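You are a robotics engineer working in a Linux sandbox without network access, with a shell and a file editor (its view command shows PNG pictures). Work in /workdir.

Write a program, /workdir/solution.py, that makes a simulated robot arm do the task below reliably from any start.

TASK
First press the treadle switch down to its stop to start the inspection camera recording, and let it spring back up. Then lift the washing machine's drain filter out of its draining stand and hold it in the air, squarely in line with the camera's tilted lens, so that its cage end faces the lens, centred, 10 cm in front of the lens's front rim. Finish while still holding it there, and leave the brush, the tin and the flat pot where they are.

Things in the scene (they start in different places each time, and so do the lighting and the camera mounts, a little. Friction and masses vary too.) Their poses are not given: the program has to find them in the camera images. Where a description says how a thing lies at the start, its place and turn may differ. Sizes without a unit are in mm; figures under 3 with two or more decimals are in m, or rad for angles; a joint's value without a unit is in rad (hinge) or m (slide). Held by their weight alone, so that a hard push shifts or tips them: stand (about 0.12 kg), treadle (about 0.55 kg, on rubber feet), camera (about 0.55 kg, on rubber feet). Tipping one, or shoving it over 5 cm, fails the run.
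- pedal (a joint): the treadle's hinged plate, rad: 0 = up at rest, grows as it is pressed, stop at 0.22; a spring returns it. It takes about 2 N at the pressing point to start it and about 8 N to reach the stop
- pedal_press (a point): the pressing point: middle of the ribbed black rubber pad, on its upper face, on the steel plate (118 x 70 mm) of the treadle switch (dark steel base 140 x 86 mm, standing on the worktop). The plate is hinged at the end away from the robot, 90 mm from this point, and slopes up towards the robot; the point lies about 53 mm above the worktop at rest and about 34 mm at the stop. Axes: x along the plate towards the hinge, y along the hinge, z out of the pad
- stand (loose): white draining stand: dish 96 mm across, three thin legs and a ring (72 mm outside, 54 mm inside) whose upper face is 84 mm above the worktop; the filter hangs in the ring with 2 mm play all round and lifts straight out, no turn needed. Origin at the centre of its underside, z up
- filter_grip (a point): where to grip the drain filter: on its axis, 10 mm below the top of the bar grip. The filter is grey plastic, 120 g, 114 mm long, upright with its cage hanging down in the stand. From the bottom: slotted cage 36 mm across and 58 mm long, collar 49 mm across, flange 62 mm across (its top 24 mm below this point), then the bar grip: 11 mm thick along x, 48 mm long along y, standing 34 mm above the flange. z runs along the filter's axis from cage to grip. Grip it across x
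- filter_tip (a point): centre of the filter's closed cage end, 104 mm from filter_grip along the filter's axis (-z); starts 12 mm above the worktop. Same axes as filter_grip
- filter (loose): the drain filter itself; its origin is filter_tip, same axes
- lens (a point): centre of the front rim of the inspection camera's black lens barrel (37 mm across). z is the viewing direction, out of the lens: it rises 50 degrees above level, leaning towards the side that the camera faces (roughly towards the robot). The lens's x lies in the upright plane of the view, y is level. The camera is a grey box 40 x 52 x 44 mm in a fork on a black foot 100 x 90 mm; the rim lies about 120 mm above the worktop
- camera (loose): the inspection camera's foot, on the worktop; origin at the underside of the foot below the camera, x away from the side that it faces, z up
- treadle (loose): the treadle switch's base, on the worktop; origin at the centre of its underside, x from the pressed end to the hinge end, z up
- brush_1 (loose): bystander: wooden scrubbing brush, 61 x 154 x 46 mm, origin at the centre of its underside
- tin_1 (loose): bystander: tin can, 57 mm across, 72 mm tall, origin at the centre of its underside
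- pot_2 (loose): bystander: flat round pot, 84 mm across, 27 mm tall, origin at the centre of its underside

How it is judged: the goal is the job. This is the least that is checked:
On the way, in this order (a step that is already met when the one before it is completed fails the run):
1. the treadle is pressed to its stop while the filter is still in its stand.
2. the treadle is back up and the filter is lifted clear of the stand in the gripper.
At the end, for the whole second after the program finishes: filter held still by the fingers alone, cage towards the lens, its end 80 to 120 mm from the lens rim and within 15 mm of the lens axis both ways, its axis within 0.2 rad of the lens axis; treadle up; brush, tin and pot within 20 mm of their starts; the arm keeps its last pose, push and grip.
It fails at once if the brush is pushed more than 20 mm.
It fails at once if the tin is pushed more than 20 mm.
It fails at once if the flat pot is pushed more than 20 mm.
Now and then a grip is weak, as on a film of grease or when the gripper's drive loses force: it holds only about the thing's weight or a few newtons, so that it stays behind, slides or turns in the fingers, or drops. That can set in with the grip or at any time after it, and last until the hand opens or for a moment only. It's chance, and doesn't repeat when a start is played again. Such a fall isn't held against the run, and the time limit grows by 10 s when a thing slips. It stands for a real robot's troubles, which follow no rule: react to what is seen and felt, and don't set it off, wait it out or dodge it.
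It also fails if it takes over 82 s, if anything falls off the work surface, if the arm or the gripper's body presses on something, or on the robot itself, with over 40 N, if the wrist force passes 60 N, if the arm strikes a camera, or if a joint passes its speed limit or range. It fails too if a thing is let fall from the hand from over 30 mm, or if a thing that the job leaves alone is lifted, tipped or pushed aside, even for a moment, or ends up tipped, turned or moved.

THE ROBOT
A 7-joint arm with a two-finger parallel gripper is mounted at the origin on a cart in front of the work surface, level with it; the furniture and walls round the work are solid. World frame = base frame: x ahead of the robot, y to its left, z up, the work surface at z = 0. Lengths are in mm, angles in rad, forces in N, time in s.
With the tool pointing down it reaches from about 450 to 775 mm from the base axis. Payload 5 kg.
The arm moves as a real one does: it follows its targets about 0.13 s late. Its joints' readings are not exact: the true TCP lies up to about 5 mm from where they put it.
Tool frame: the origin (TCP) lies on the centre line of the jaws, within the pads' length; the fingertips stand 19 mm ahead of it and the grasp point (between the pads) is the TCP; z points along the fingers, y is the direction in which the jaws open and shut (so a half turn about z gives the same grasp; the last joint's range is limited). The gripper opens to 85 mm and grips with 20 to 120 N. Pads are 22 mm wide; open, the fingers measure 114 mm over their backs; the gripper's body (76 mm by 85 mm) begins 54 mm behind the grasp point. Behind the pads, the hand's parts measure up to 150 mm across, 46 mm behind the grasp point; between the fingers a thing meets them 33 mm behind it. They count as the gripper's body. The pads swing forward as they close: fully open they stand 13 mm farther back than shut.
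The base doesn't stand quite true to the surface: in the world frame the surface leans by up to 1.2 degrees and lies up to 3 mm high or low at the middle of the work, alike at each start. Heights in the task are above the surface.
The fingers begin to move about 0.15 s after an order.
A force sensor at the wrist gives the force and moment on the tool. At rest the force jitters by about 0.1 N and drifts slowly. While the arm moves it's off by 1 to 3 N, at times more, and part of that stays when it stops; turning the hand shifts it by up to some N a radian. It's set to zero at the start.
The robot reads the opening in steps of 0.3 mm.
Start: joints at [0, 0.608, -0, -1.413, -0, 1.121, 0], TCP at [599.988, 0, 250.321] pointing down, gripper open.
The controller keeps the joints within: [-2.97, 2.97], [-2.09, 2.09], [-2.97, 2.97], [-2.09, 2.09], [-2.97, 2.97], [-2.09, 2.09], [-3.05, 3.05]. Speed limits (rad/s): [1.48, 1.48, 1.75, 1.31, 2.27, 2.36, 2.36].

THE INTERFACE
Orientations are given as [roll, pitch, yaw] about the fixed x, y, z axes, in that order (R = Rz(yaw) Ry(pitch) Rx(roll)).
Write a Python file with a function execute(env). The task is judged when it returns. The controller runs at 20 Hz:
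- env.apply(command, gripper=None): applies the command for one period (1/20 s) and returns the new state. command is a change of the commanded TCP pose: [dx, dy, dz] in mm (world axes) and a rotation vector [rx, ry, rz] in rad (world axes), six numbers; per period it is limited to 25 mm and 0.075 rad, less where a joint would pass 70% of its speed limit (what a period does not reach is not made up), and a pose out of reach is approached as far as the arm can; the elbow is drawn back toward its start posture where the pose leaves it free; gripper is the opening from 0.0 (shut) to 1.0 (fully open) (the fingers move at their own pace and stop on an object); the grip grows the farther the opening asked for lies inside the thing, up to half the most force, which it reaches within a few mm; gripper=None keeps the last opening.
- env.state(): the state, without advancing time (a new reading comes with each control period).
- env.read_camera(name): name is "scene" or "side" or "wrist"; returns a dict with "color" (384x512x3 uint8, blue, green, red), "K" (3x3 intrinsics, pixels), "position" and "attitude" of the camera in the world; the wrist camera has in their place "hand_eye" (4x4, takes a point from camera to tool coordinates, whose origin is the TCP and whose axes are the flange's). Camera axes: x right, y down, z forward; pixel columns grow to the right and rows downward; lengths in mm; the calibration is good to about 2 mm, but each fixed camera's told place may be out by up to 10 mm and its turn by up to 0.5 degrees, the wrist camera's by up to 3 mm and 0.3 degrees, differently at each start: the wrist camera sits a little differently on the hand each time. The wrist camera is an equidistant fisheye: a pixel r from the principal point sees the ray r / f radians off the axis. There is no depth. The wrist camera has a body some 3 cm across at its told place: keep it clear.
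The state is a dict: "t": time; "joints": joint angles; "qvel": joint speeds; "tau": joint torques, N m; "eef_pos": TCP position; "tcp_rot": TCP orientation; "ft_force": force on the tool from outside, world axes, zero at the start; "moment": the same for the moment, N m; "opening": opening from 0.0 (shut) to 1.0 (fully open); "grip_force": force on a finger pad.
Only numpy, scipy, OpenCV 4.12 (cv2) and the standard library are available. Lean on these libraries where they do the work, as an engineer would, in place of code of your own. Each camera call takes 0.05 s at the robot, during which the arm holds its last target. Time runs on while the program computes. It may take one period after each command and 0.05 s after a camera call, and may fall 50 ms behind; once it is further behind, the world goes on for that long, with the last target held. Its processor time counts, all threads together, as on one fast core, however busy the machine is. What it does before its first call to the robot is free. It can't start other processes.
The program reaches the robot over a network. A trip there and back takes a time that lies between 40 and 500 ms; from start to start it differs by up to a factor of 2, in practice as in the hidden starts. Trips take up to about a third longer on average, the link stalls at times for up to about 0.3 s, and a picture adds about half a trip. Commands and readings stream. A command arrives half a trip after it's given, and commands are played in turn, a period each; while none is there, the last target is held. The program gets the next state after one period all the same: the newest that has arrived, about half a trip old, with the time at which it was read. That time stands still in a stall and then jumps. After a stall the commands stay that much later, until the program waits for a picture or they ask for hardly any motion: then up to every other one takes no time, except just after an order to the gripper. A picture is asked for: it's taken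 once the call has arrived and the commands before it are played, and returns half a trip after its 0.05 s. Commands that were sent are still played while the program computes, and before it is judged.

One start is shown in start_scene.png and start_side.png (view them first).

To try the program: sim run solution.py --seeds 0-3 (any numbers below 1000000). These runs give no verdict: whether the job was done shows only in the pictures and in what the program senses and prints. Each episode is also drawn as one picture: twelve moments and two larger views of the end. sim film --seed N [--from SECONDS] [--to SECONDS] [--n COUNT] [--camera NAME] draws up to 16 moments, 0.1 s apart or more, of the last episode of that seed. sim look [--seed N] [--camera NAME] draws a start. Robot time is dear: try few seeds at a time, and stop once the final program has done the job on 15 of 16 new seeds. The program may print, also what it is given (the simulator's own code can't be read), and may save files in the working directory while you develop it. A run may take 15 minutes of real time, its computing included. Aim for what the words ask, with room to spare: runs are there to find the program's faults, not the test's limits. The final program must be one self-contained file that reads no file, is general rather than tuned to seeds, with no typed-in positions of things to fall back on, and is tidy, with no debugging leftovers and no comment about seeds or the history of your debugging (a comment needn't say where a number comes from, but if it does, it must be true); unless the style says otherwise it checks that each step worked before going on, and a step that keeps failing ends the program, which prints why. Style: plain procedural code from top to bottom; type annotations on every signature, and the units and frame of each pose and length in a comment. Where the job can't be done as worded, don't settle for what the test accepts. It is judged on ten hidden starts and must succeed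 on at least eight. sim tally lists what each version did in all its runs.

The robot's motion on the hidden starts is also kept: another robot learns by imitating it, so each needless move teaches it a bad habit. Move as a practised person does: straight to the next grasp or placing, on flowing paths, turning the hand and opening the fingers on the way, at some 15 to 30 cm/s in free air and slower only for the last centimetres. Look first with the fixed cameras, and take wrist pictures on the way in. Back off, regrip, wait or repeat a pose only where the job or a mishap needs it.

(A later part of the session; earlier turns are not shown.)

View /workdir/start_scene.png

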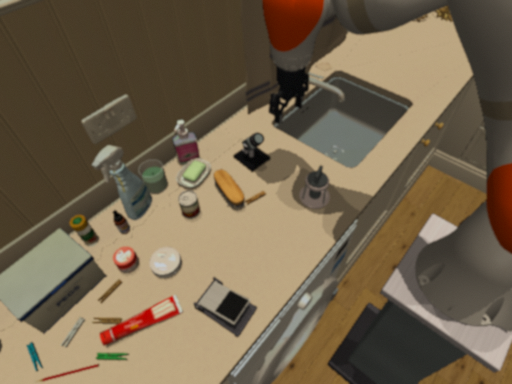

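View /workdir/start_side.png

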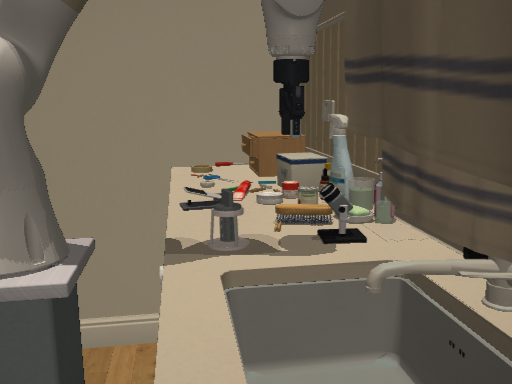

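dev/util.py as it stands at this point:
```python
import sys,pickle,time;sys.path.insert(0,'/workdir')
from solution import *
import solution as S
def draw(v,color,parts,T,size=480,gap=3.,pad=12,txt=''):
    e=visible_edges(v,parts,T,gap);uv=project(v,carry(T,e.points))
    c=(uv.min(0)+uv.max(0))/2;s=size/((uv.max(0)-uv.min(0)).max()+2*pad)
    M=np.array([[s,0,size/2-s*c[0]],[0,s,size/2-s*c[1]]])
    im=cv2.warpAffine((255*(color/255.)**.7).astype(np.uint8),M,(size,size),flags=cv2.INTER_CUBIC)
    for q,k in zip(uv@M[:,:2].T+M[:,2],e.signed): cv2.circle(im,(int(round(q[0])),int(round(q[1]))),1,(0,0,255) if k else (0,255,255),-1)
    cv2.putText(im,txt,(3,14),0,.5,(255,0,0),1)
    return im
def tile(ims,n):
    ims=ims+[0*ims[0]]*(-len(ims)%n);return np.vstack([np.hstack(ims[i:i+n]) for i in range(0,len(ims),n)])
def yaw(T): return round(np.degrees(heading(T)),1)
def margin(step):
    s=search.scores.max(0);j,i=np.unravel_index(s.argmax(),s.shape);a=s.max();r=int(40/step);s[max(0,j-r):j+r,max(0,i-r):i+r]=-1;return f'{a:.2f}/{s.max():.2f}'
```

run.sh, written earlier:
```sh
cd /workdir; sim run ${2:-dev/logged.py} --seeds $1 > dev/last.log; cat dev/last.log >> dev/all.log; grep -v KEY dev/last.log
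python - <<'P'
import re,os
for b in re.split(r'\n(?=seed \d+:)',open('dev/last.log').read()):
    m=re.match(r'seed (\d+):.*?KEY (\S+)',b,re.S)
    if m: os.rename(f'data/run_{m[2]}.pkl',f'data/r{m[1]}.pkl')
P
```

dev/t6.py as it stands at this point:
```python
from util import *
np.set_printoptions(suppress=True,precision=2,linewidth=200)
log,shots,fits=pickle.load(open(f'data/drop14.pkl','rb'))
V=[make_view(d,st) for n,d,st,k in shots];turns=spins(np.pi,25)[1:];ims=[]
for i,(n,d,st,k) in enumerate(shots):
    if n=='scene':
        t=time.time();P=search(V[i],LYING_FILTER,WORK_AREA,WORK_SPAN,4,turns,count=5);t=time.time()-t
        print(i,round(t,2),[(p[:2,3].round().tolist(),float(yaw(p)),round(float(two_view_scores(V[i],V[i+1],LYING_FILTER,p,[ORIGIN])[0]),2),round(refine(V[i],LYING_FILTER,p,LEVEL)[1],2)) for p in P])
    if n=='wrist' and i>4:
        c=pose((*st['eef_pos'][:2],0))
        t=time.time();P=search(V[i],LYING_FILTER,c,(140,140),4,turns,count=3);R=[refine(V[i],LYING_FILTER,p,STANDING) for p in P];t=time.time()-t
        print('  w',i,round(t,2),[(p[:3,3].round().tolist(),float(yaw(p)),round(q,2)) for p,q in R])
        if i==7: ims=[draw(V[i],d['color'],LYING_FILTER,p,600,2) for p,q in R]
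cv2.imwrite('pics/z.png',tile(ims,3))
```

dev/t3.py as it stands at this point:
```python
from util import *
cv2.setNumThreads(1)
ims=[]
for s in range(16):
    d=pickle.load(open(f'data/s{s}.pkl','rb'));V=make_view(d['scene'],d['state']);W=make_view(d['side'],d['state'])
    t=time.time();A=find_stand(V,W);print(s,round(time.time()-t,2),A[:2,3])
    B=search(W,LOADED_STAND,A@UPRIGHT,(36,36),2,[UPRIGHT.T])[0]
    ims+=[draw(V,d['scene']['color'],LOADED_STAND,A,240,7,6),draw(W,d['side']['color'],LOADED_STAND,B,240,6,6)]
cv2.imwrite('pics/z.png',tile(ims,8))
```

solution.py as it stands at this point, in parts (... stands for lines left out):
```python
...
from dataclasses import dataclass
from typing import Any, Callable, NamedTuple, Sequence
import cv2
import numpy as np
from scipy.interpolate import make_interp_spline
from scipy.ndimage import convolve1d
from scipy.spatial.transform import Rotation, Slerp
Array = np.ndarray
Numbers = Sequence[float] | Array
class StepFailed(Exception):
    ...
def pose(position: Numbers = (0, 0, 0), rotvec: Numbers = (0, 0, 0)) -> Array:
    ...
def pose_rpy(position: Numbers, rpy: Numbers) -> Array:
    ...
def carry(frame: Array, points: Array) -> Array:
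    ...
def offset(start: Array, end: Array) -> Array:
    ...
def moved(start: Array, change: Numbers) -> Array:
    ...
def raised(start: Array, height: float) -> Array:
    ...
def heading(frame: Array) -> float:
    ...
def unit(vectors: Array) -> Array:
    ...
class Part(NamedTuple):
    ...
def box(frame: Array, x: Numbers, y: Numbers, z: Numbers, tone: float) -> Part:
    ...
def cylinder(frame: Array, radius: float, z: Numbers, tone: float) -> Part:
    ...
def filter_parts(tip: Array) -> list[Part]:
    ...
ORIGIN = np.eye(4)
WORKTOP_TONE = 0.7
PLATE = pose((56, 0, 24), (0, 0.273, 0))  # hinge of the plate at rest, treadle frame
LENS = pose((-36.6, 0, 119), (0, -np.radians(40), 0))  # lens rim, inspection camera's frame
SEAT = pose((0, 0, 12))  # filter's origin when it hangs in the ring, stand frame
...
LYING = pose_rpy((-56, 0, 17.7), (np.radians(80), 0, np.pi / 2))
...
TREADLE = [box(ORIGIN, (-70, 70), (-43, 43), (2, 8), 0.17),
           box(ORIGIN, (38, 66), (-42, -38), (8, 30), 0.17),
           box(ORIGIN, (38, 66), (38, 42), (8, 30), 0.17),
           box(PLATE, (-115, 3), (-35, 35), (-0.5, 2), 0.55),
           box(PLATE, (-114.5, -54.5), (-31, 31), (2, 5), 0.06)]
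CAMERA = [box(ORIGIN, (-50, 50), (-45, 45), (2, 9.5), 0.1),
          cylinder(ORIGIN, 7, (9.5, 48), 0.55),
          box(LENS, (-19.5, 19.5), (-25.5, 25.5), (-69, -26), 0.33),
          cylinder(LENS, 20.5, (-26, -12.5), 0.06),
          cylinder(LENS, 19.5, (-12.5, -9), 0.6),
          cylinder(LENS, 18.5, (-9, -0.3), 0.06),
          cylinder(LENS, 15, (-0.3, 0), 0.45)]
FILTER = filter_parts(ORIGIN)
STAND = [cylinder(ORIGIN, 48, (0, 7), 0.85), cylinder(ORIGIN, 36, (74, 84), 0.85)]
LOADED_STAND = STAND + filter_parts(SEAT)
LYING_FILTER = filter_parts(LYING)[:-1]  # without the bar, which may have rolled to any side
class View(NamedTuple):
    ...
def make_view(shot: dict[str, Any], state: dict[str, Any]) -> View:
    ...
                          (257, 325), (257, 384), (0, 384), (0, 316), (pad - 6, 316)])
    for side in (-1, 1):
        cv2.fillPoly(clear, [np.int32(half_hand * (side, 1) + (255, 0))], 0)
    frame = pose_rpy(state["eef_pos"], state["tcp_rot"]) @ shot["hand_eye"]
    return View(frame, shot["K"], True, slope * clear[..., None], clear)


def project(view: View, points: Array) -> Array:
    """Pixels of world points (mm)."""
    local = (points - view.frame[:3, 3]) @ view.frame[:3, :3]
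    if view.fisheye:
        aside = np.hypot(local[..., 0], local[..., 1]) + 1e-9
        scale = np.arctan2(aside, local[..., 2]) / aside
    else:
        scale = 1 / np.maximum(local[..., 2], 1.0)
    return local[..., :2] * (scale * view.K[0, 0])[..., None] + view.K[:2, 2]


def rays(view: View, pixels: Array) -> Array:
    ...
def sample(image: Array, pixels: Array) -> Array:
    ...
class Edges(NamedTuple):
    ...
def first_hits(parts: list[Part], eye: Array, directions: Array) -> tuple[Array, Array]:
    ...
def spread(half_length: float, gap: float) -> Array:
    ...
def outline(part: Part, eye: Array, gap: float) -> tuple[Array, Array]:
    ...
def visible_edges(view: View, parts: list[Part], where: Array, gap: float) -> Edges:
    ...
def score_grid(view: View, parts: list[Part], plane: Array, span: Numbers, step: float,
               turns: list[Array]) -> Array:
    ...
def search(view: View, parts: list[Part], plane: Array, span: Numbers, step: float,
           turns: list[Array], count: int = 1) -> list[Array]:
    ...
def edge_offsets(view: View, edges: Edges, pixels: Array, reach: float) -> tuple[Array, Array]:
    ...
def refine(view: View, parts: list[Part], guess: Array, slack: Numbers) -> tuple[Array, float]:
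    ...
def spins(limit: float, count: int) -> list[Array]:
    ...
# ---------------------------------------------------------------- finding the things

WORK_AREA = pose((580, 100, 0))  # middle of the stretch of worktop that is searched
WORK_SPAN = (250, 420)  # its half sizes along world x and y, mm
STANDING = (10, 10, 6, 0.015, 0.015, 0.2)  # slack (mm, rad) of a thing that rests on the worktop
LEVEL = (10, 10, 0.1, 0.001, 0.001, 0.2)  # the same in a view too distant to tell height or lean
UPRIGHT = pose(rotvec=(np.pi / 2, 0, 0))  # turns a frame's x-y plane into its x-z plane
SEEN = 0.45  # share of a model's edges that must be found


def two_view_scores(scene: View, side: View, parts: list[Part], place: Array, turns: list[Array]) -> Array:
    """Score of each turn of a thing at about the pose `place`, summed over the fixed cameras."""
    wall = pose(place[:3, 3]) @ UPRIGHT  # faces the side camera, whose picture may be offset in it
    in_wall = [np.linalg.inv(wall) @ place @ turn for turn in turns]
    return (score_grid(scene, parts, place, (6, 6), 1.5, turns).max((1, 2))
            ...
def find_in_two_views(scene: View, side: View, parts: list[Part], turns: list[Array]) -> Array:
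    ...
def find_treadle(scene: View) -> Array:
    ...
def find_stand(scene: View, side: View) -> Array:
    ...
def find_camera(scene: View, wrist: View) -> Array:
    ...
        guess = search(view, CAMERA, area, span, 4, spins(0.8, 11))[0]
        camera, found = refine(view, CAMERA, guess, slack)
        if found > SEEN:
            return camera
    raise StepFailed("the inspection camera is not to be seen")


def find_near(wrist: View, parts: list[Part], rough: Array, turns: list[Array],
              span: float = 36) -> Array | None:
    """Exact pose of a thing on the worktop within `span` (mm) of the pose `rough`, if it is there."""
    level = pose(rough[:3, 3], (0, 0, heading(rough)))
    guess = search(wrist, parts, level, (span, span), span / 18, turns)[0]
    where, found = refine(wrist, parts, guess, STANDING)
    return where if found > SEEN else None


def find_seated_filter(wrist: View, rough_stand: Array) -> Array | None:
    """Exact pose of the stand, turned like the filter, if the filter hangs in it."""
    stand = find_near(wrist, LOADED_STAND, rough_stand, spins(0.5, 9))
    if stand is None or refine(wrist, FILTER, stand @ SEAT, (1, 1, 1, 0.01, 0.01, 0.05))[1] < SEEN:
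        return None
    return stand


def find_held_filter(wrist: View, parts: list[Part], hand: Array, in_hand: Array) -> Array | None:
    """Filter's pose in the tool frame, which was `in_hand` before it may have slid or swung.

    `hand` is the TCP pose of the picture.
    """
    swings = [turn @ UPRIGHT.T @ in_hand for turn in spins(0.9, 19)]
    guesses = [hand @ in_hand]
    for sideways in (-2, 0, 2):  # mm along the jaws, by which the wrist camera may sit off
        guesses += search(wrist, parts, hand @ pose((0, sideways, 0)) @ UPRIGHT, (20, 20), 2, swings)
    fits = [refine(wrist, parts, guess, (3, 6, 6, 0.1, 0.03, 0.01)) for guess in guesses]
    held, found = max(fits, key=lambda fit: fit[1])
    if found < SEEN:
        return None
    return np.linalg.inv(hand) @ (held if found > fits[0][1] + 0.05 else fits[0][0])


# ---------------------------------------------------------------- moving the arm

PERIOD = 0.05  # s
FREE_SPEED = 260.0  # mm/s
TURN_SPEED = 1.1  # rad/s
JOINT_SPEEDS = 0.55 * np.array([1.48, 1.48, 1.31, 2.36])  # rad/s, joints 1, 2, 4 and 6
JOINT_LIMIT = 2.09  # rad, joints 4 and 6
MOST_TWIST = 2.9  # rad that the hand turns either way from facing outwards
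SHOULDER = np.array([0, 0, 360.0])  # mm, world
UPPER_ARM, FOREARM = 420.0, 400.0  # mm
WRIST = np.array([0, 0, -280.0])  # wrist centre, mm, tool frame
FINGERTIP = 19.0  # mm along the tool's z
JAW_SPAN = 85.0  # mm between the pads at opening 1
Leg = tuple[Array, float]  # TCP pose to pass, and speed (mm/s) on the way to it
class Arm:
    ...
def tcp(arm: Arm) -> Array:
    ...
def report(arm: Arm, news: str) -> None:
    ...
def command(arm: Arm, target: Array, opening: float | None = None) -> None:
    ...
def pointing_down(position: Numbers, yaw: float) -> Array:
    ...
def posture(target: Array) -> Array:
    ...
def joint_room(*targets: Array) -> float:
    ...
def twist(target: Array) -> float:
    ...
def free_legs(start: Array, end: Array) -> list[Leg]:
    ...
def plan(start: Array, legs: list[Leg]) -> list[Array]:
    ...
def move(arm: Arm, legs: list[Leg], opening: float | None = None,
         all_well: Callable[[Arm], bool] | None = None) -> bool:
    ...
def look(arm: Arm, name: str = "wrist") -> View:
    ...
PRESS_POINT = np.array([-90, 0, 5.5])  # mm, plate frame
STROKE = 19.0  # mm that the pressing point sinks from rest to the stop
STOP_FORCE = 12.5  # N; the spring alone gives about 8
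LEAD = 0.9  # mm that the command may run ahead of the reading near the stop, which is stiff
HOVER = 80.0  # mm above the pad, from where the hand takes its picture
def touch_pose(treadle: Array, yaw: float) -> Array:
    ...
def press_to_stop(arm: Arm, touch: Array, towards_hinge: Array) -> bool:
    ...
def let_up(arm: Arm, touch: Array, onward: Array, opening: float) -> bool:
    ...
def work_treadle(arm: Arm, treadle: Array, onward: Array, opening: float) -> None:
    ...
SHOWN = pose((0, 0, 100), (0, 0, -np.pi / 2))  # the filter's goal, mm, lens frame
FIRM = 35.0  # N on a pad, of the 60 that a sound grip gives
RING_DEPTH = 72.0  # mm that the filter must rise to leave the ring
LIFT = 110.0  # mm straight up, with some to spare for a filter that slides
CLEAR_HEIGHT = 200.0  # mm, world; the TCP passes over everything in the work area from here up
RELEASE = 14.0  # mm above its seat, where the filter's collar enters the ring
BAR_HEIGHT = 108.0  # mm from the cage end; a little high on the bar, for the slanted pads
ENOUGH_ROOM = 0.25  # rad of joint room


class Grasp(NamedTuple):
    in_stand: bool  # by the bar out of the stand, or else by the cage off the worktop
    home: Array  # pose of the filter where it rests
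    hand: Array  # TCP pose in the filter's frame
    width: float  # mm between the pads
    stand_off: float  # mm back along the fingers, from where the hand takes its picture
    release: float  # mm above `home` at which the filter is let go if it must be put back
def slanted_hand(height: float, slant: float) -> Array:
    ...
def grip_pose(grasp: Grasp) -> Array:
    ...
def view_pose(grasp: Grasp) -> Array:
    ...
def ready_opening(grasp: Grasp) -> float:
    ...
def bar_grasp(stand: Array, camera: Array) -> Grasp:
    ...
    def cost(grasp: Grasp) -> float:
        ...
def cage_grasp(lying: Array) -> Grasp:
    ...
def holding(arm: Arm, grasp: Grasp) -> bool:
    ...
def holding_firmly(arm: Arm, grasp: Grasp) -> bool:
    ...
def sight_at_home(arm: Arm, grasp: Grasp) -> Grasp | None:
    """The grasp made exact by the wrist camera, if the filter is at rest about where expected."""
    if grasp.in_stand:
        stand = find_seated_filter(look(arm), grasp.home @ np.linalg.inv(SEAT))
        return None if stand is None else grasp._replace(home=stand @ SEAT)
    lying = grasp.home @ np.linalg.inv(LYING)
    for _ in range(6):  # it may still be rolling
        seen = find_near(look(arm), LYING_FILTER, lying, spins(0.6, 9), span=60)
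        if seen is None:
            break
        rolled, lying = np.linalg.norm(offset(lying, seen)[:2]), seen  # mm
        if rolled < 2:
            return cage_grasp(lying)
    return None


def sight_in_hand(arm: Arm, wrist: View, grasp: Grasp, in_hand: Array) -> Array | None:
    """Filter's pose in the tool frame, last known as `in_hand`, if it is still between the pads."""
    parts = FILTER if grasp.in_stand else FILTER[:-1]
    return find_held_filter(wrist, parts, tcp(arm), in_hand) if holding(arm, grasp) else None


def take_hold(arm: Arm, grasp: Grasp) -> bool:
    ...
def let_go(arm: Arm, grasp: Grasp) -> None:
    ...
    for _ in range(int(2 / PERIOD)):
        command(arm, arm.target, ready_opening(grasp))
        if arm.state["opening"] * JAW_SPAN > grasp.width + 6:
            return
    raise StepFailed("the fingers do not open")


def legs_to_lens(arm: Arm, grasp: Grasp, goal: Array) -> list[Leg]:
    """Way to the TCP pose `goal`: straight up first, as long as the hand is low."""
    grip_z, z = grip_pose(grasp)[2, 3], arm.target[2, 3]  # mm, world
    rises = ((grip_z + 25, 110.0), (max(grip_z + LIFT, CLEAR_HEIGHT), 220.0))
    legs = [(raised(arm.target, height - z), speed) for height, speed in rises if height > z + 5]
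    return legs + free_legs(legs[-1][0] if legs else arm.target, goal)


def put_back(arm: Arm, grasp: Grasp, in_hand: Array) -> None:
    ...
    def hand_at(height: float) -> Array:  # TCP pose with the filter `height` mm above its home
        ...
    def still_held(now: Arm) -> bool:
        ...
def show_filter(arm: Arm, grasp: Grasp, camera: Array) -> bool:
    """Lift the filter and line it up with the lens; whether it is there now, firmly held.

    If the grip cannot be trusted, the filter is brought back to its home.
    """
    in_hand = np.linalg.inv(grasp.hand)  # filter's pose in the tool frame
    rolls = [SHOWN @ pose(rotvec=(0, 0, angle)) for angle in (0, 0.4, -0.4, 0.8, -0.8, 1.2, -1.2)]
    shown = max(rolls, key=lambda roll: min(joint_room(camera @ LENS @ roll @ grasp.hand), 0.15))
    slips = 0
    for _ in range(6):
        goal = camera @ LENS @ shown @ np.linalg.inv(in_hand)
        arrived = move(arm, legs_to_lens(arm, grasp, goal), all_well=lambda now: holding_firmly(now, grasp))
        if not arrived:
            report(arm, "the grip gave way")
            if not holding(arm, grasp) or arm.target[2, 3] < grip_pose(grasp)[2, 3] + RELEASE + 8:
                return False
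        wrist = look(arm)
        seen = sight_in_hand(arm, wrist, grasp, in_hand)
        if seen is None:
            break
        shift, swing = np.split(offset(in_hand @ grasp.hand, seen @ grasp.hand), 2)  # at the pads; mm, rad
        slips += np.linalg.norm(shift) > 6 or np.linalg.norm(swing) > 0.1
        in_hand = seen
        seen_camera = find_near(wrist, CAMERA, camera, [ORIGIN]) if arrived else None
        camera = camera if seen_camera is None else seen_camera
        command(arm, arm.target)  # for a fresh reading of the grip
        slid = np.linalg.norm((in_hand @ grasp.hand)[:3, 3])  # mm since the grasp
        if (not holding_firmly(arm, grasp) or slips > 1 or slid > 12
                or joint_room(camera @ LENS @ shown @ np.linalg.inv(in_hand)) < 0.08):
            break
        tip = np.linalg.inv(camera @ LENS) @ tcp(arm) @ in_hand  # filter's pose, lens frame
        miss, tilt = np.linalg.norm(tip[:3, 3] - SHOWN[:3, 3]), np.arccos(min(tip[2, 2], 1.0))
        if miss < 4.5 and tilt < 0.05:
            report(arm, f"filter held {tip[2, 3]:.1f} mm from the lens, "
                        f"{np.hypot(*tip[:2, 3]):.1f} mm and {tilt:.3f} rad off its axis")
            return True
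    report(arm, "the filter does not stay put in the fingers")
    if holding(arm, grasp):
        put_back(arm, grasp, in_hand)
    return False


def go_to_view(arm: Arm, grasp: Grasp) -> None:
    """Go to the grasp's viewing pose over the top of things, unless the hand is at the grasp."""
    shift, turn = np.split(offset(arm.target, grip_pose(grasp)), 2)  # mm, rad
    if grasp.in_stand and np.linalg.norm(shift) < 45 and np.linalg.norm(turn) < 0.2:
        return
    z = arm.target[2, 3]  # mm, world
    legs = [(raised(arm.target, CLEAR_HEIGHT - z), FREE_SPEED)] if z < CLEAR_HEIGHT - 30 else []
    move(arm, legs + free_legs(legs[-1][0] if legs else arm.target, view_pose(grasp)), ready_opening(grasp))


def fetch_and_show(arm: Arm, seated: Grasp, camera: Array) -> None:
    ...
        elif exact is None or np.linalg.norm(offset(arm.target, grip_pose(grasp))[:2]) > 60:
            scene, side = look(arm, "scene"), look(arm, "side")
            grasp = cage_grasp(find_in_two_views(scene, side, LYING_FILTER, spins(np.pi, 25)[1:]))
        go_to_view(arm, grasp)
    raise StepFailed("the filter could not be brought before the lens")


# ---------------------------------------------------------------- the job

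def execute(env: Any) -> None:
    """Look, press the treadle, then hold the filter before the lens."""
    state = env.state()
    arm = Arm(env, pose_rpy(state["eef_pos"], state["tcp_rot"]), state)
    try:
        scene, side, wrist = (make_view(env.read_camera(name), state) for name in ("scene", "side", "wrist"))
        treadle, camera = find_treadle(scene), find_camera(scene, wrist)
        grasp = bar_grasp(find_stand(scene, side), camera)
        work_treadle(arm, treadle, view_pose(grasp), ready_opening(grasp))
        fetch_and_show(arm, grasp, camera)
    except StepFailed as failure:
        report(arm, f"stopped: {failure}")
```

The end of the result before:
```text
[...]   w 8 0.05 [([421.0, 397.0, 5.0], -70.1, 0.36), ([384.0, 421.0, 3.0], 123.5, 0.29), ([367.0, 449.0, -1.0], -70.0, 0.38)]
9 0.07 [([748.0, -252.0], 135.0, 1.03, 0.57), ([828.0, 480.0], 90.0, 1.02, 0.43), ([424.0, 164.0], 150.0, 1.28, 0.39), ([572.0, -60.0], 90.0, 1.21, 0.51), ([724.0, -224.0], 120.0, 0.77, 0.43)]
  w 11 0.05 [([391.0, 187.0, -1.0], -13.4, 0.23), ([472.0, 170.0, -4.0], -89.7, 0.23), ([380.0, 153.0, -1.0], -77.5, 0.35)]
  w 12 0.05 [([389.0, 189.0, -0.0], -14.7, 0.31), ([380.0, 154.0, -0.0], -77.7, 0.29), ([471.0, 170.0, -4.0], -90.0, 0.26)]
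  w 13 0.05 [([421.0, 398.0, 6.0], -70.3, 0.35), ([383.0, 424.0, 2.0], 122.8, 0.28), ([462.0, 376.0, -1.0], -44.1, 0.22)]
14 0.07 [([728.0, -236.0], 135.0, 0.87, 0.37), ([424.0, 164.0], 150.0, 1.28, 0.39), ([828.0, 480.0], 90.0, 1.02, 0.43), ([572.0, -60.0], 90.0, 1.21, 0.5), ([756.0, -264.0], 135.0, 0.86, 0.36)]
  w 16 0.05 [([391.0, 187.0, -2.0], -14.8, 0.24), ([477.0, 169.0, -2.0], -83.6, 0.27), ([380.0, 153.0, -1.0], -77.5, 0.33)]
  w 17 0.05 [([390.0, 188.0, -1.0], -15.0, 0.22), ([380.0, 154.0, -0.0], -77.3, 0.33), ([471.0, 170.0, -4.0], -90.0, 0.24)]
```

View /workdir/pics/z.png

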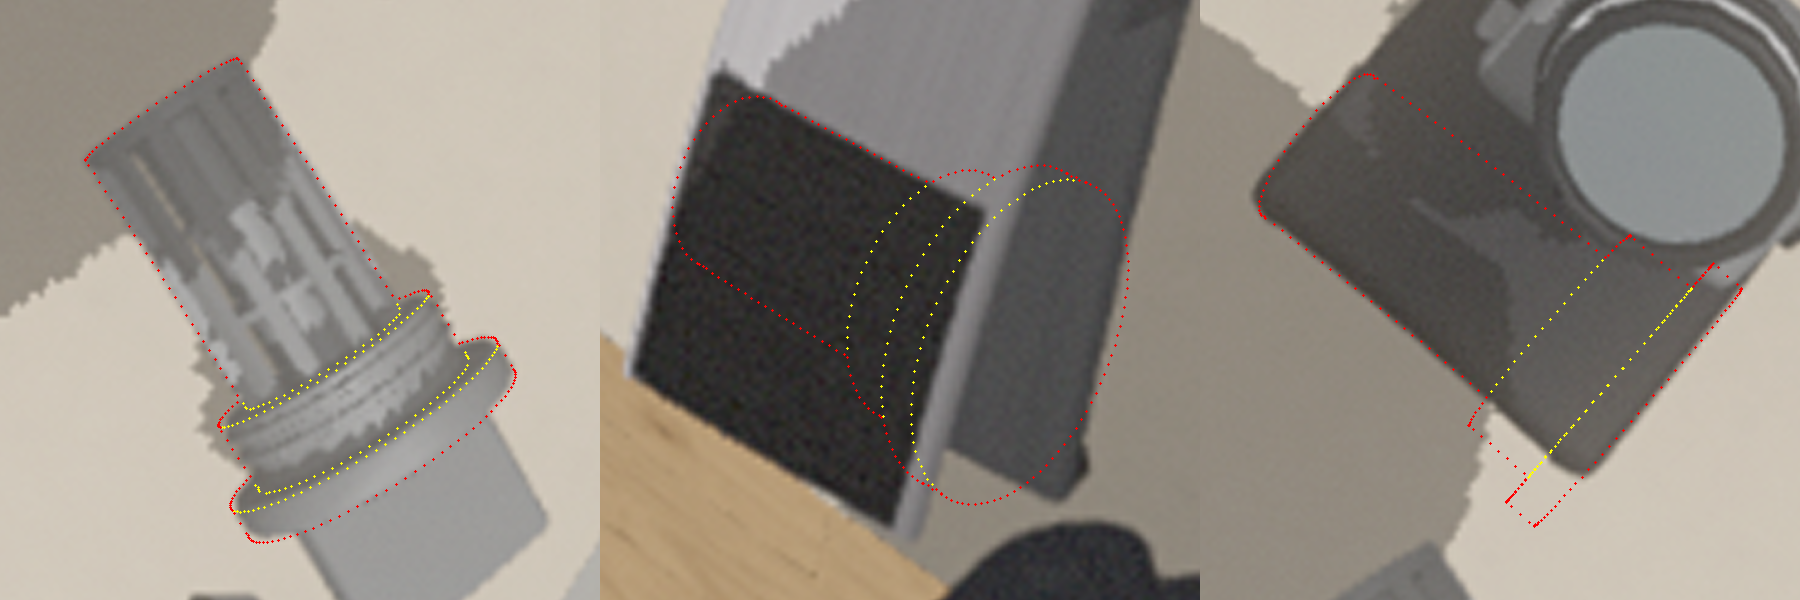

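```bash
cd /workdir; python - <<'E'
s=open('solution.py').read()
s=s.replace('''def project(view: View''','''def news_only(view: View, earlier: View) -> View:
    """A fixed camera's view without the edges that its earlier view already had."""
    fresh = np.linalg.norm(view.slope - earlier.slope, axis=2) > 0.7 * np.linalg.norm(view.slope, axis=2)
    return view._replace(slope=view.slope * fresh[..., None])


def project(view: View''')
open('solution.py','w').write(s)
E
cat > dev/t6.py <<'E'
from util import *
np.set_printoptions(suppress=True,precision=2,linewidth=200)
log,shots,fits=pickle.load(open(f'data/drop14.pkl','rb'))
V=[make_view(d,st) for n,d,st,k in shots];turns=spins(np.pi,25)[1:];ims=[]
st0=find_stand(V[0],V[1])
for i,(n,d,st,k) in enumerate(shots):
    if n=='scene':
        print('seated?',two_view_scores(V[i],V[i+1],filter_parts(SEAT),st0,[ORIGIN]),two_view_scores(V[i],V[i+1],LOADED_STAND,st0,[ORIGIN]))
        if i==0: continue
        a,b=news_only(V[i],V[0]),news_only(V[i+1],V[1])
        P=search(a,LYING_FILTER,WORK_AREA,WORK_SPAN,4,turns,count=5)
        print(i,[(p[:2,3].round().tolist(),float(yaw(p)),round(float(two_view_scores(a,b,LYING_FILTER,p,[ORIGIN])[0]),2)) for p in P])
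        ims+=[np.clip(np.linalg.norm(x.slope,axis=2)*2000,0,255).astype(np.uint8) for x in (a,b)]
cv2.imwrite('pics/z.png',tile(ims,2))
for s in range(16):
    d=pickle.load(open(f'data/s{s}.pkl','rb'));A=make_view(d['scene'],d['state']);B=make_view(d['side'],d['state'])
    print(two_view_scores(A,B,filter_parts(SEAT),find_stand(A,B),[ORIGIN]),two_view_scores(A,B,LOADED_STAND,find_stand(A,B),[ORIGIN]),end='')
E
OPENBLAS_NUM_THREADS=1 python dev/t6.py
```

View /workdir/pics/z.png

```text
seated? [1.75] [1.73]
seated? [0.66] [0.74]
5 [([812.0, -312.0], 150.0, 0.8), ([528.0, 8.0], -150.0, 1.19), ([664.0, 192.0], 105.0, 0.92), ([728.0, -164.0], 105.0, 0.64), ([712.0, -136.0], -45.0, 0.63)]
seated? [0.8] [0.81]
9 [([748.0, -252.0], 135.0, 0.8), ([572.0, -60.0], 90.0, 1.2), ([720.0, -224.0], 120.0, 0.71), ([556.0, 148.0], -165.0, 1.1), ([592.0, -20.0], 30.0, 0.87)]
seated? [0.8] [0.81]
14 [([572.0, -60.0], 90.0, 1.2), ([724.0, -232.0], 135.0, 0.75), ([752.0, -260.0], 135.0, 0.7), ([556.0, 148.0], -165.0, 1.06), ([708.0, -204.0], -60.0, 0.73)]
[1.8] [1.79][1.6] [1.71][2.06] [1.96][1.73] [1.7][1.84] [1.71][1.85] [1.69][1.97] [1.87][1.62] [1.62][1.7] [1.63][2.04] [1.83][1.86] [1.85][1.91] [1.85][1.89] [1.79][1.95] [1.83][1.75] [1.73][2.29] [2.03]
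```

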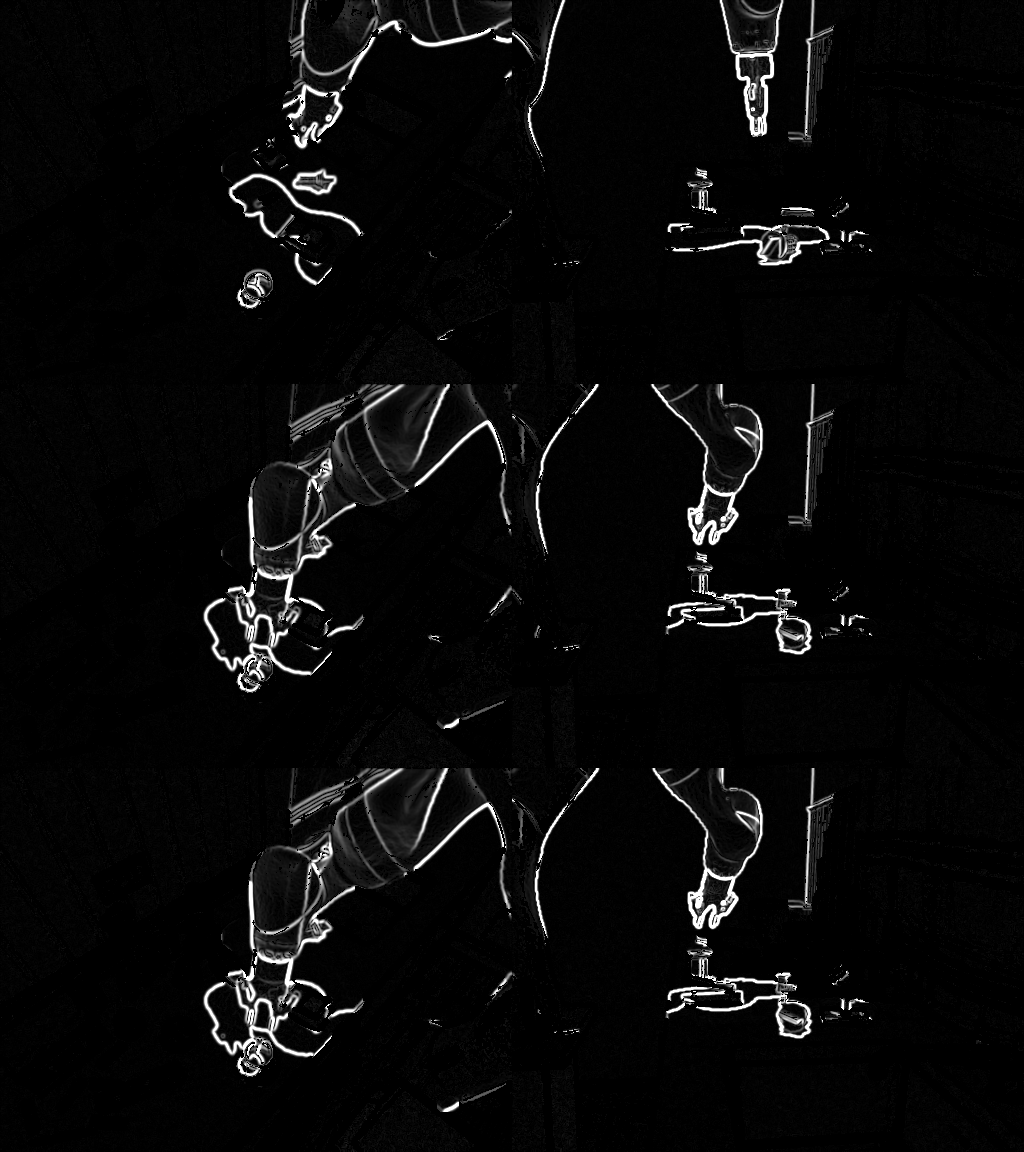

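```bash
cd /workdir; python - <<'E'
s=open('solution.py').read()
s=s.replace('''def find_near(wrist: View, parts: list[Part], rough: Array, turns: list[Array],
              span: float = 36) -> Array | None:
    """Exact pose of a thing on the worktop within `span` (mm) of the pose `rough`, if it is there."""
    level = pose(rough[:3, 3], (0, 0, heading(rough)))
    guess = search(wrist, parts, level, (span, span), span / 18, turns)[0]
    where, found = refine(wrist, parts, guess, STANDING)
    return where if found > SEEN else None
''','''def find_near(wrist: View, parts: list[Part], rough: Array, turns: list[Array]) -> Array | None:
    """Exact pose of a thing on the worktop near the pose `rough`, if it is there."""
    level = pose(rough[:3, 3], (0, 0, heading(rough)))
    where, found = refine(wrist, parts, search(wrist, parts, level, (36, 36), 2, turns)[0], STANDING)
    return where if found > SEEN else None


def find_lying_filter(wrist: View, spot: Array) -> Array | None:
    """Pose on the worktop of a fallen filter within some 15 cm of `spot` (mm, world), if any."""
    guesses = search(wrist, LYING_FILTER, pose((*spot[:2], 0)), (160, 160), 4, ALL_TURNS, count=3)
    lying, found = max((refine(wrist, LYING_FILTER, guess, STANDING) for guess in guesses), key=lambda fit: fit[1])
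    return lying if found > SEEN else None
''')
s=s.replace('''SEEN = 0.45  # share of a model's edges that must be found
''','''ALL_TURNS = spins(np.pi, 25)[1:]
SEEN = 0.45  # share of a model's edges that must be found
PLAIN = 1.25  # two-view score above which the filter is plainly in its stand
''')
a=s.index('    lying = grasp.home @ np.linalg.inv(LYING)');b=s.index('def sight_in_hand')
s=s[:a]+'''    lying = find_near(look(arm), LYING_FILTER, grasp.home @ np.linalg.inv(LYING), spins(0.3, 5))
    return None if lying is None else cage_grasp(lying)


'''+s[b:]
s=s.replace("if the filter is at rest about where expected","if the filter lies about where expected")
a=s.index('def go_to_view');b=s.index('# ---------------------------------------------------------------- the job')
s=s[:a]+'''def travel(arm: Arm, end: Array, opening: float | None = None) -> None:
    """Take the empty hand to a TCP pose, over the top of the things on the worktop."""
    z = arm.target[2, 3]  # mm, world
    legs = [(raised(arm.target, CLEAR_HEIGHT - z), FREE_SPEED)] if z < CLEAR_HEIGHT - 30 else []
    move(arm, legs + free_legs(legs[-1][0] if legs else arm.target, end), opening)


def watch_until_still(arm: Arm, spot: Array) -> Array | None:
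    """Pose on the worktop of a filter that fell near `spot` (mm, world), once it stops rolling."""
    last = None
    for _ in range(12):
        if last is None or np.linalg.norm(last[:2, 3] - spot[:2]) > 80:
            spot = spot if last is None else last[:3, 3]
            travel(arm, pointing_down((spot[0] - 60, spot[1], CLEAR_HEIGHT + 30), 0.0), 1.0)
        lying = find_lying_filter(look(arm), spot)
        if lying is None or (last is not None and np.linalg.norm(offset(last, lying)[:2]) < 2):
            return lying
        last = lying
    return None


def find_again(arm: Arm, seated: Grasp, start: Start) -> Grasp:
    """Rough grasp for a filter that the hand has lost: in its stand, or where it fell."""
    for attempt in range(3):
        if attempt:
            travel(arm, start.hand)  # out of the fixed cameras' way
        scene, side = look(arm, "scene"), look(arm, "side")
        if two_view_scores(scene, side, LOADED_STAND, seated.home @ np.linalg.inv(SEAT), [ORIGIN])[0] > PLAIN:
            return seated
        place = find_in_two_views(news_only(scene, start.scene), news_only(side, start.side), LYING_FILTER, ALL_TURNS)
        lying = watch_until_still(arm, place[:3, 3])
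        if lying is not None:
            return cage_grasp(lying)
    raise StepFailed("the filter is neither in its stand nor to be seen on the worktop")


def fetch_and_show(arm: Arm, seated: Grasp, camera: Array, start: Start) -> None:
    """From the viewing pose of `seated`, take the filter and hold it before the lens.

    After a slip the filter is taken again: where it stayed or was put back, or where it fell.
    """
    grasp, lost = seated, False
    for attempt in range(6):
        if lost:
            grasp = find_again(arm, seated, start)
        if joint_room(grip_pose(grasp)) < 0.02:
            raise StepFailed("the filter lies out of reach")
        shift, turn = np.split(offset(arm.target, grip_pose(grasp)), 2)  # mm, rad
        at_bar = grasp.in_stand and np.linalg.norm(shift) < 45 and np.linalg.norm(turn) < 0.2
        if attempt and not at_bar:
            travel(arm, view_pose(grasp), ready_opening(grasp))
        exact = sight_at_home(arm, grasp)
        if exact is None:
            report(arm, "the filter is not where it was expected")
            lost = True
            continue
        grasp = exact
        if take_hold(arm, grasp) and show_filter(arm, grasp, camera):
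            return
        let_go(arm, grasp)
        lost = np.linalg.norm(offset(arm.target, grip_pose(grasp))[:2]) > 60
    raise StepFailed("the filter could not be brought before the lens")


'''+s[b:]
s=s.replace('''class Grasp(NamedTuple):''','''class Start(NamedTuple):
    hand: Array  # TCP pose at the start
    scene: View
    side: View


class Grasp(NamedTuple):''')
s=s.replace('''        scene, side, wrist = (make_view(env.read_camera(name), state) for name in ("scene", "side", "wrist"))
''','''        scene, side, wrist = (make_view(env.read_camera(name), state) for name in ("scene", "side", "wrist"))
        start = Start(arm.target, scene, side)
''').replace("fetch_and_show(arm, grasp, camera)\n    except","fetch_and_show(arm, grasp, camera, start)\n    except")
open('solution.py','w').write(s)
E
bash dev/run.sh 14-14;  echo '{"after":1.3,"opening":16,"length":0.2}' > dev/fault.json;  bash dev/run.sh 16-18
```

```text
seed 14: ran (26.98 s, 1.07 s of it while the program computed)
  peaks (forces smoothed over 0.04 s; joint_speed as a share of its limit): {'wrist_N': 22.57, 'joint_speed': 0.46}
  printed:
    7.1 s: treadle pressed to its stop and back up
    9.9 s: the grip gave way
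    11.9 s: the grip gave way
    25.5 s: filter held 99.1 mm from the lens, 1.7 mm and 0.032 rad off its axis
seed 14 drawn, picture: /workdir/pics/film_44_14.png
1 run
seed 16: ran (25.42 s, 0.92 s of it while the program computed)
  peaks (forces smoothed over 0.04 s; joint_speed as a share of its limit): {'wrist_N': 23.65, 'joint_speed': 0.55}
  printed:
    8.2 s: treadle pressed to its stop and back up
    12.6 s: the grip gave way
    23.8 s: filter held 99.7 mm from the lens, 1.3 mm and 0.026 rad off its axis
seed 17: ran (75.96 s, 2.22 s of it while the program computed)
  peaks (forces smoothed over 0.04 s; joint_speed as a share of its limit): {'wrist_N': 26.63, 'joint_speed': 0.55}
  printed:
    7.4 s: treadle pressed to its stop and back up
    11.5 s: the grip gave way
    22.3 s: the filter does not stay put in the fingers
    34.2 s: the filter does not stay put in the fingers
    46.2 s: the filter does not stay put in the fingers
    58.3 s: the filter does not stay put in the fingers
    69.8 s: the filter does not stay put in the fingers
    74.4 s: stopped: the filter could not be brought before the lens
seed 18: stopped at 82.00 s: out of time (82.0 s, 1.89 s of it while the program computed)
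  peaks (forces smoothed over 0.04 s; joint_speed as a share of its limit): {'wrist_N': 46.66, 'joint_speed': 0.47}
  printed:
    7.9 s: treadle pressed to its stop and back up
    12.3 s: the grip gave way
    26.4 s: the filter does not stay put in the fingers
    40.6 s: the filter does not stay put in the fingers
    54.7 s: the filter does not stay put in the fingers
    69.0 s: the filter does not stay put in the fingers
seed 16 drawn, picture: /workdir/pics/film_47_16.png
seed 17 drawn, picture: /workdir/pics/film_47_17.png
seed 18 drawn, picture: /workdir/pics/film_47_18.png
3 run
```

View /workdir/pics/film_47_18.png

```bash
cd /workdir; cat > dev/t7.py <<'E'
from util import *
np.set_printoptions(suppress=True,precision=2,linewidth=200)
ims=[];hand=pose((0, 5, 0)) @ slanted_hand(38.0, np.radians(75));ih=np.linalg.inv(hand)
for s in sys.argv[1:]:
    log,shots,fits=pickle.load(open(f'data/r{s}.pkl','rb'));c=0
    for i,(n,d,st,k) in enumerate(shots):
        if n=='wrist' and st['grip_force']>40 and st['opening']>.3 and c<3:
            c+=1;v=make_view(d,st);H=pose_rpy(st['eef_pos'],st['tcp_rot'])
            F=[(round(q,2),offset(ih,np.linalg.inv(H)@T).round(2)[[0,1,2,4]].tolist()) for j,p,T,q,f in fits if j==i and len(p)==3]
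            print(s,st['t'],round(st['opening']*85,1),F)
            im=cv2.resize((255*(d['color']/255.)**.7).astype(np.uint8),None,fx=1.25,fy=1.25)
            T=[T for j,p,T,q,f in fits if j==i and len(p)==3][0]
            for u in project(v,carry(T,visible_edges(v,FILTER[:-1],T,3).points)): cv2.circle(im,(int(u[0]*1.25+.6),int(u[1]*1.25+.6)),1,(0,0,255),-1)
            ims.append(im)
cv2.imwrite('pics/z.png',tile(ims,3))
E
python dev/t7.py 14 16 17; cp data/r14.pkl data/cage14.pkl; cp data/r16.pkl data/cage16.pkl; cp data/r17.pkl data/cage17.pkl
```

View /workdir/pics/z.png

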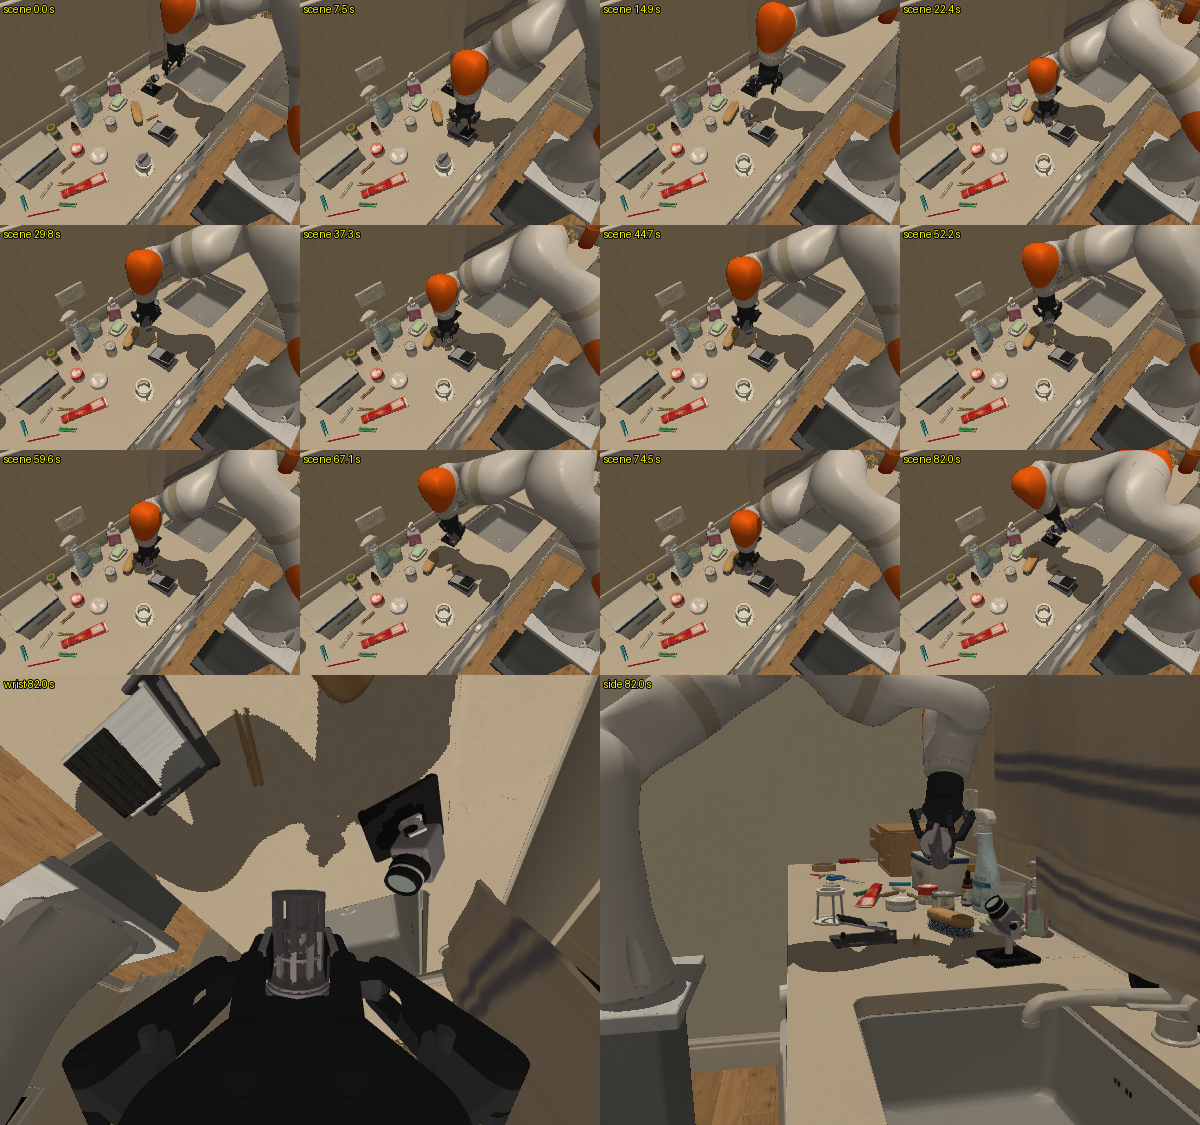

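```text
14 25.3417 34.0 [(0.4, [0.64, 1.3, -0.97, -0.0]), (0.51, [-2.77, -1.2, 15.72, 0.03]), (0.57, [1.08, 1.3, -0.89, 0.03]), (0.45, [1.16, 1.36, -2.0, 0.05])]
16 23.6333 34.0 [(0.62, [0.49, 0.06, -1.25, 0.02]), (0.62, [-3.27, -2.12, 14.32, 0.03]), (0.62, [0.47, 0.05, -1.2, 0.03]), (0.59, [-2.37, 1.63, 10.61, 0.03])]
17 22.1 34.0 [(0.42, [0.34, -0.19, -1.13, -0.01]), (0.52, [-2.95, -2.48, 14.36, 0.03]), (0.47, [0.89, -0.17, -2.11, 0.04]), (0.23, [-22.7, 0.72, 43.23, -0.78])]
17 24.55 34.0 [(0.52, [-2.18, -2.05, 10.85, 0.03]), (0.63, [-6.19, -4.63, 27.72, 0.03]), (0.53, [-1.93, -2.04, 9.83, 0.03]), (0.49, [1.32, -0.03, -3.84, 0.03])]
17 34.0083 34.0 [(0.41, [1.05, -0.28, -1.08, -0.01]), (0.51, [-2.23, -2.65, 14.11, 0.06]), (0.36, [19.07, 0.1, -12.71, 0.56]), (0.13, [-21.17, 2.46, 38.04, -0.82])]
```

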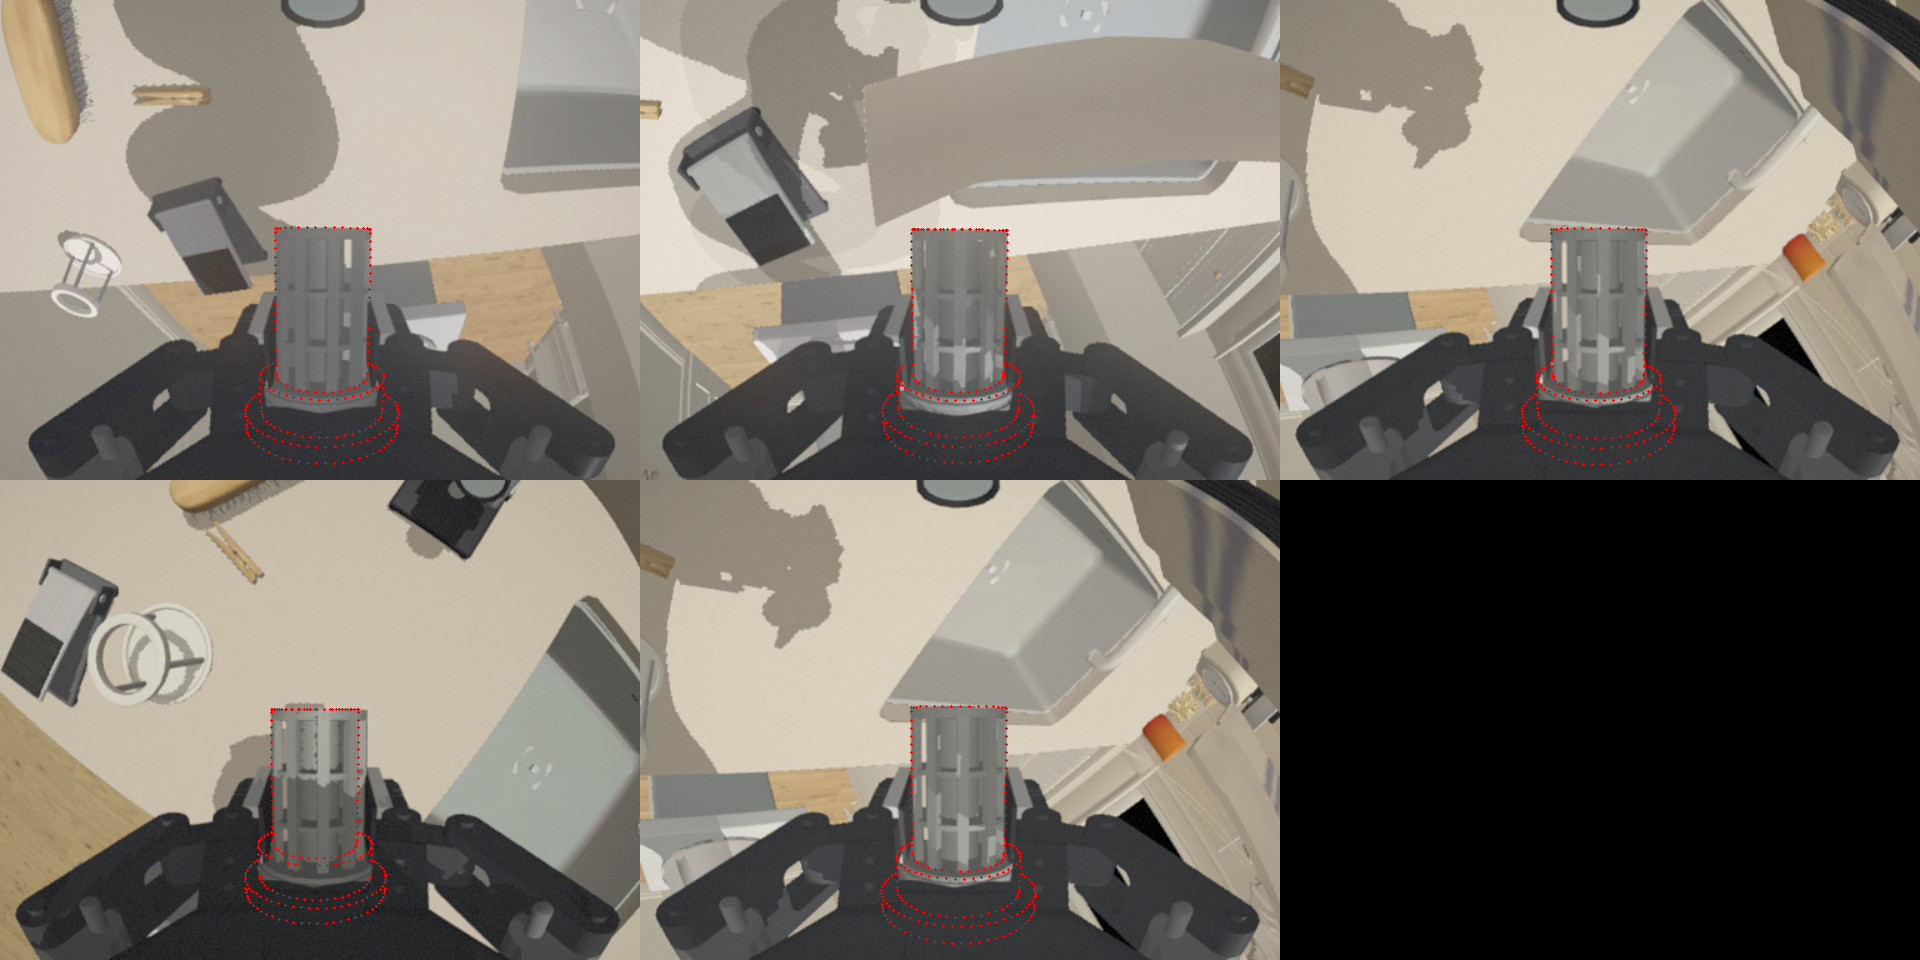

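```bash
cd /workdir; python - <<'E'
s=open('solution.py').read()
s=s.replace('''def find_held_filter(wrist: View, parts: list[Part], hand: Array, in_hand: Array) -> Array | None:
    """Filter's pose in the tool frame, which was `in_hand` before it may have slid or swung.

    `hand` is the TCP pose of the picture.
    """''','''def find_held_by_bar(wrist: View, hand: Array, in_hand: Array) -> Array | None:
    """Filter's pose in the tool frame, which was `in_hand` before it may have slid or swung.

    `hand` is the TCP pose of the picture.
    """''')
s=s.replace("search(wrist, parts, hand @ pose((0, sideways, 0))","search(wrist, FILTER, hand @ pose((0, sideways, 0))").replace("fits = [refine(wrist, parts, guess, (3, 6","fits = [refine(wrist, FILTER, guess, (3, 6")
s=s.replace('''# ---------------------------------------------------------------- moving the arm
''','''def find_held_by_cage(wrist: View, hand: Array, in_hand: Array) -> Array | None:
    """Like `find_held_by_bar`, but the hand hides all but the cage: only small moves are followed."""
    held, found = refine(wrist, FILTER[:1], hand @ in_hand, (3, 1, 4, 0.02, 0.02, 0.01))
    return np.linalg.inv(hand) @ held if found > SEEN else None


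# ---------------------------------------------------------------- moving the arm
''')
s=s.replace('''    parts = FILTER if grasp.in_stand else FILTER[:-1]
    return find_held_filter(wrist, parts, tcp(arm), in_hand) if holding(arm, grasp) else None''','''    find = find_held_by_bar if grasp.in_stand else find_held_by_cage
    return find(wrist, tcp(arm), in_hand) if holding(arm, grasp) else None''')
s=s.replace('''    rolls = [SHOWN @ pose(rotvec=(0, 0, angle)) for angle in (0, 0.4, -0.4, 0.8, -0.8, 1.2, -1.2)]
    shown = max(rolls, key=lambda roll: min(joint_room(camera @ LENS @ roll @ grasp.hand), 0.15))
    slips = 0
''','''    shown, slips = shown_pose(grasp, camera), 0
''')
s=s.replace('''def legs_to_lens(''','''def shown_pose(grasp: Grasp, camera: Array) -> Array:
    """The filter's goal in the lens frame, rolled about the lens axis as little as need be.

    The joints must have room, and the wrist stays on this side of the lens, away from the wall.
    """
    def merit(shown: Array) -> float:
        hand = camera @ LENS @ shown @ grasp.hand
        past_lens = carry(hand, WRIST)[0] - (camera @ LENS)[0, 3]  # mm along the world's x
        return min(joint_room(hand), 0.1) - max(0.0, past_lens) / 1000

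    return max((SHOWN @ pose(rotvec=(0, 0, roll)) for roll in (0, 0.4, -0.4, 0.8, -0.8, 1.2, -1.2)), key=merit)


def legs_to_lens(''')
s=s.replace('''    for attempt in range(6):
        if lost:''','''    for attempt in range(6):
        if arm.state["t"] > LAST_TRY:
            break
        if lost:''').replace('''ENOUGH_ROOM = 0.25  # rad of joint room
''','''ENOUGH_ROOM = 0.25  # rad of joint room
LAST_TRY = 68.0  # s; later than this, there is no time for another grasp
''')
open('solution.py','w').write(s)
E
cat > dev/t7.py <<'E'
from util import *
np.set_printoptions(suppress=True,precision=2,linewidth=200)
hand=pose((0, 5, 0)) @ slanted_hand(38.0, np.radians(75));ih=np.linalg.inv(hand)
for s in (14,16,17):
    log,shots,fits=pickle.load(open(f'data/cage{s}.pkl','rb'))
    for i,(n,d,st,k) in enumerate(shots):
        if n=='wrist' and st['grip_force']>40 and st['opening']>.3:
            v=make_view(d,st);H=pose_rpy(st['eef_pos'],st['tcp_rot'])
            T,q=refine(v,FILTER[:1],H@ih,(3,1,4,.02,.02,.01));T2,q2=refine(v,FILTER[:1],H@pose(rotvec=(0,.25,0))@ih,(3,1,4,.02,.02,.01))
            print(s,round(q,2),offset(ih,np.linalg.inv(H)@T),round(q2,2))
E
python dev/t7.py
```

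```text
14 0.71 [ 0.44  1.25 -0.05 -0.   -0.    0.  ] 0.4
16 0.78 [-0.11 -0.06 -0.17 -0.    0.    0.01] 0.43
17 0.73 [ 0.14 -0.28 -0.19 -0.   -0.    0.  ] 0.31
17 0.61 [ 0.1  -0.2  -0.13 -0.   -0.    0.  ] 0.39
17 0.72 [ 0.85 -0.27 -0.07 -0.   -0.    0.  ] 0.42
17 0.54 [ 0.68 -0.1   0.06 -0.   -0.    0.  ] 0.43
17 0.63 [ 0.52 -0.52 -0.01 -0.   -0.    0.  ] 0.39
17 0.46 [-0.66  0.59 -0.33 -0.   -0.    0.  ] 0.66
17 0.73 [ 0.96 -0.47  0.06 -0.    0.    0.  ] 0.35
17 0.47 [ 0.82 -0.68  0.17  0.   -0.   -0.  ] 0.45
17 0.63 [ 0.54 -0.5   0.   -0.   -0.    0.  ] 0.36
17 0.56 [ 0.47 -0.66  0.09 -0.   -0.    0.  ] 0.44
```

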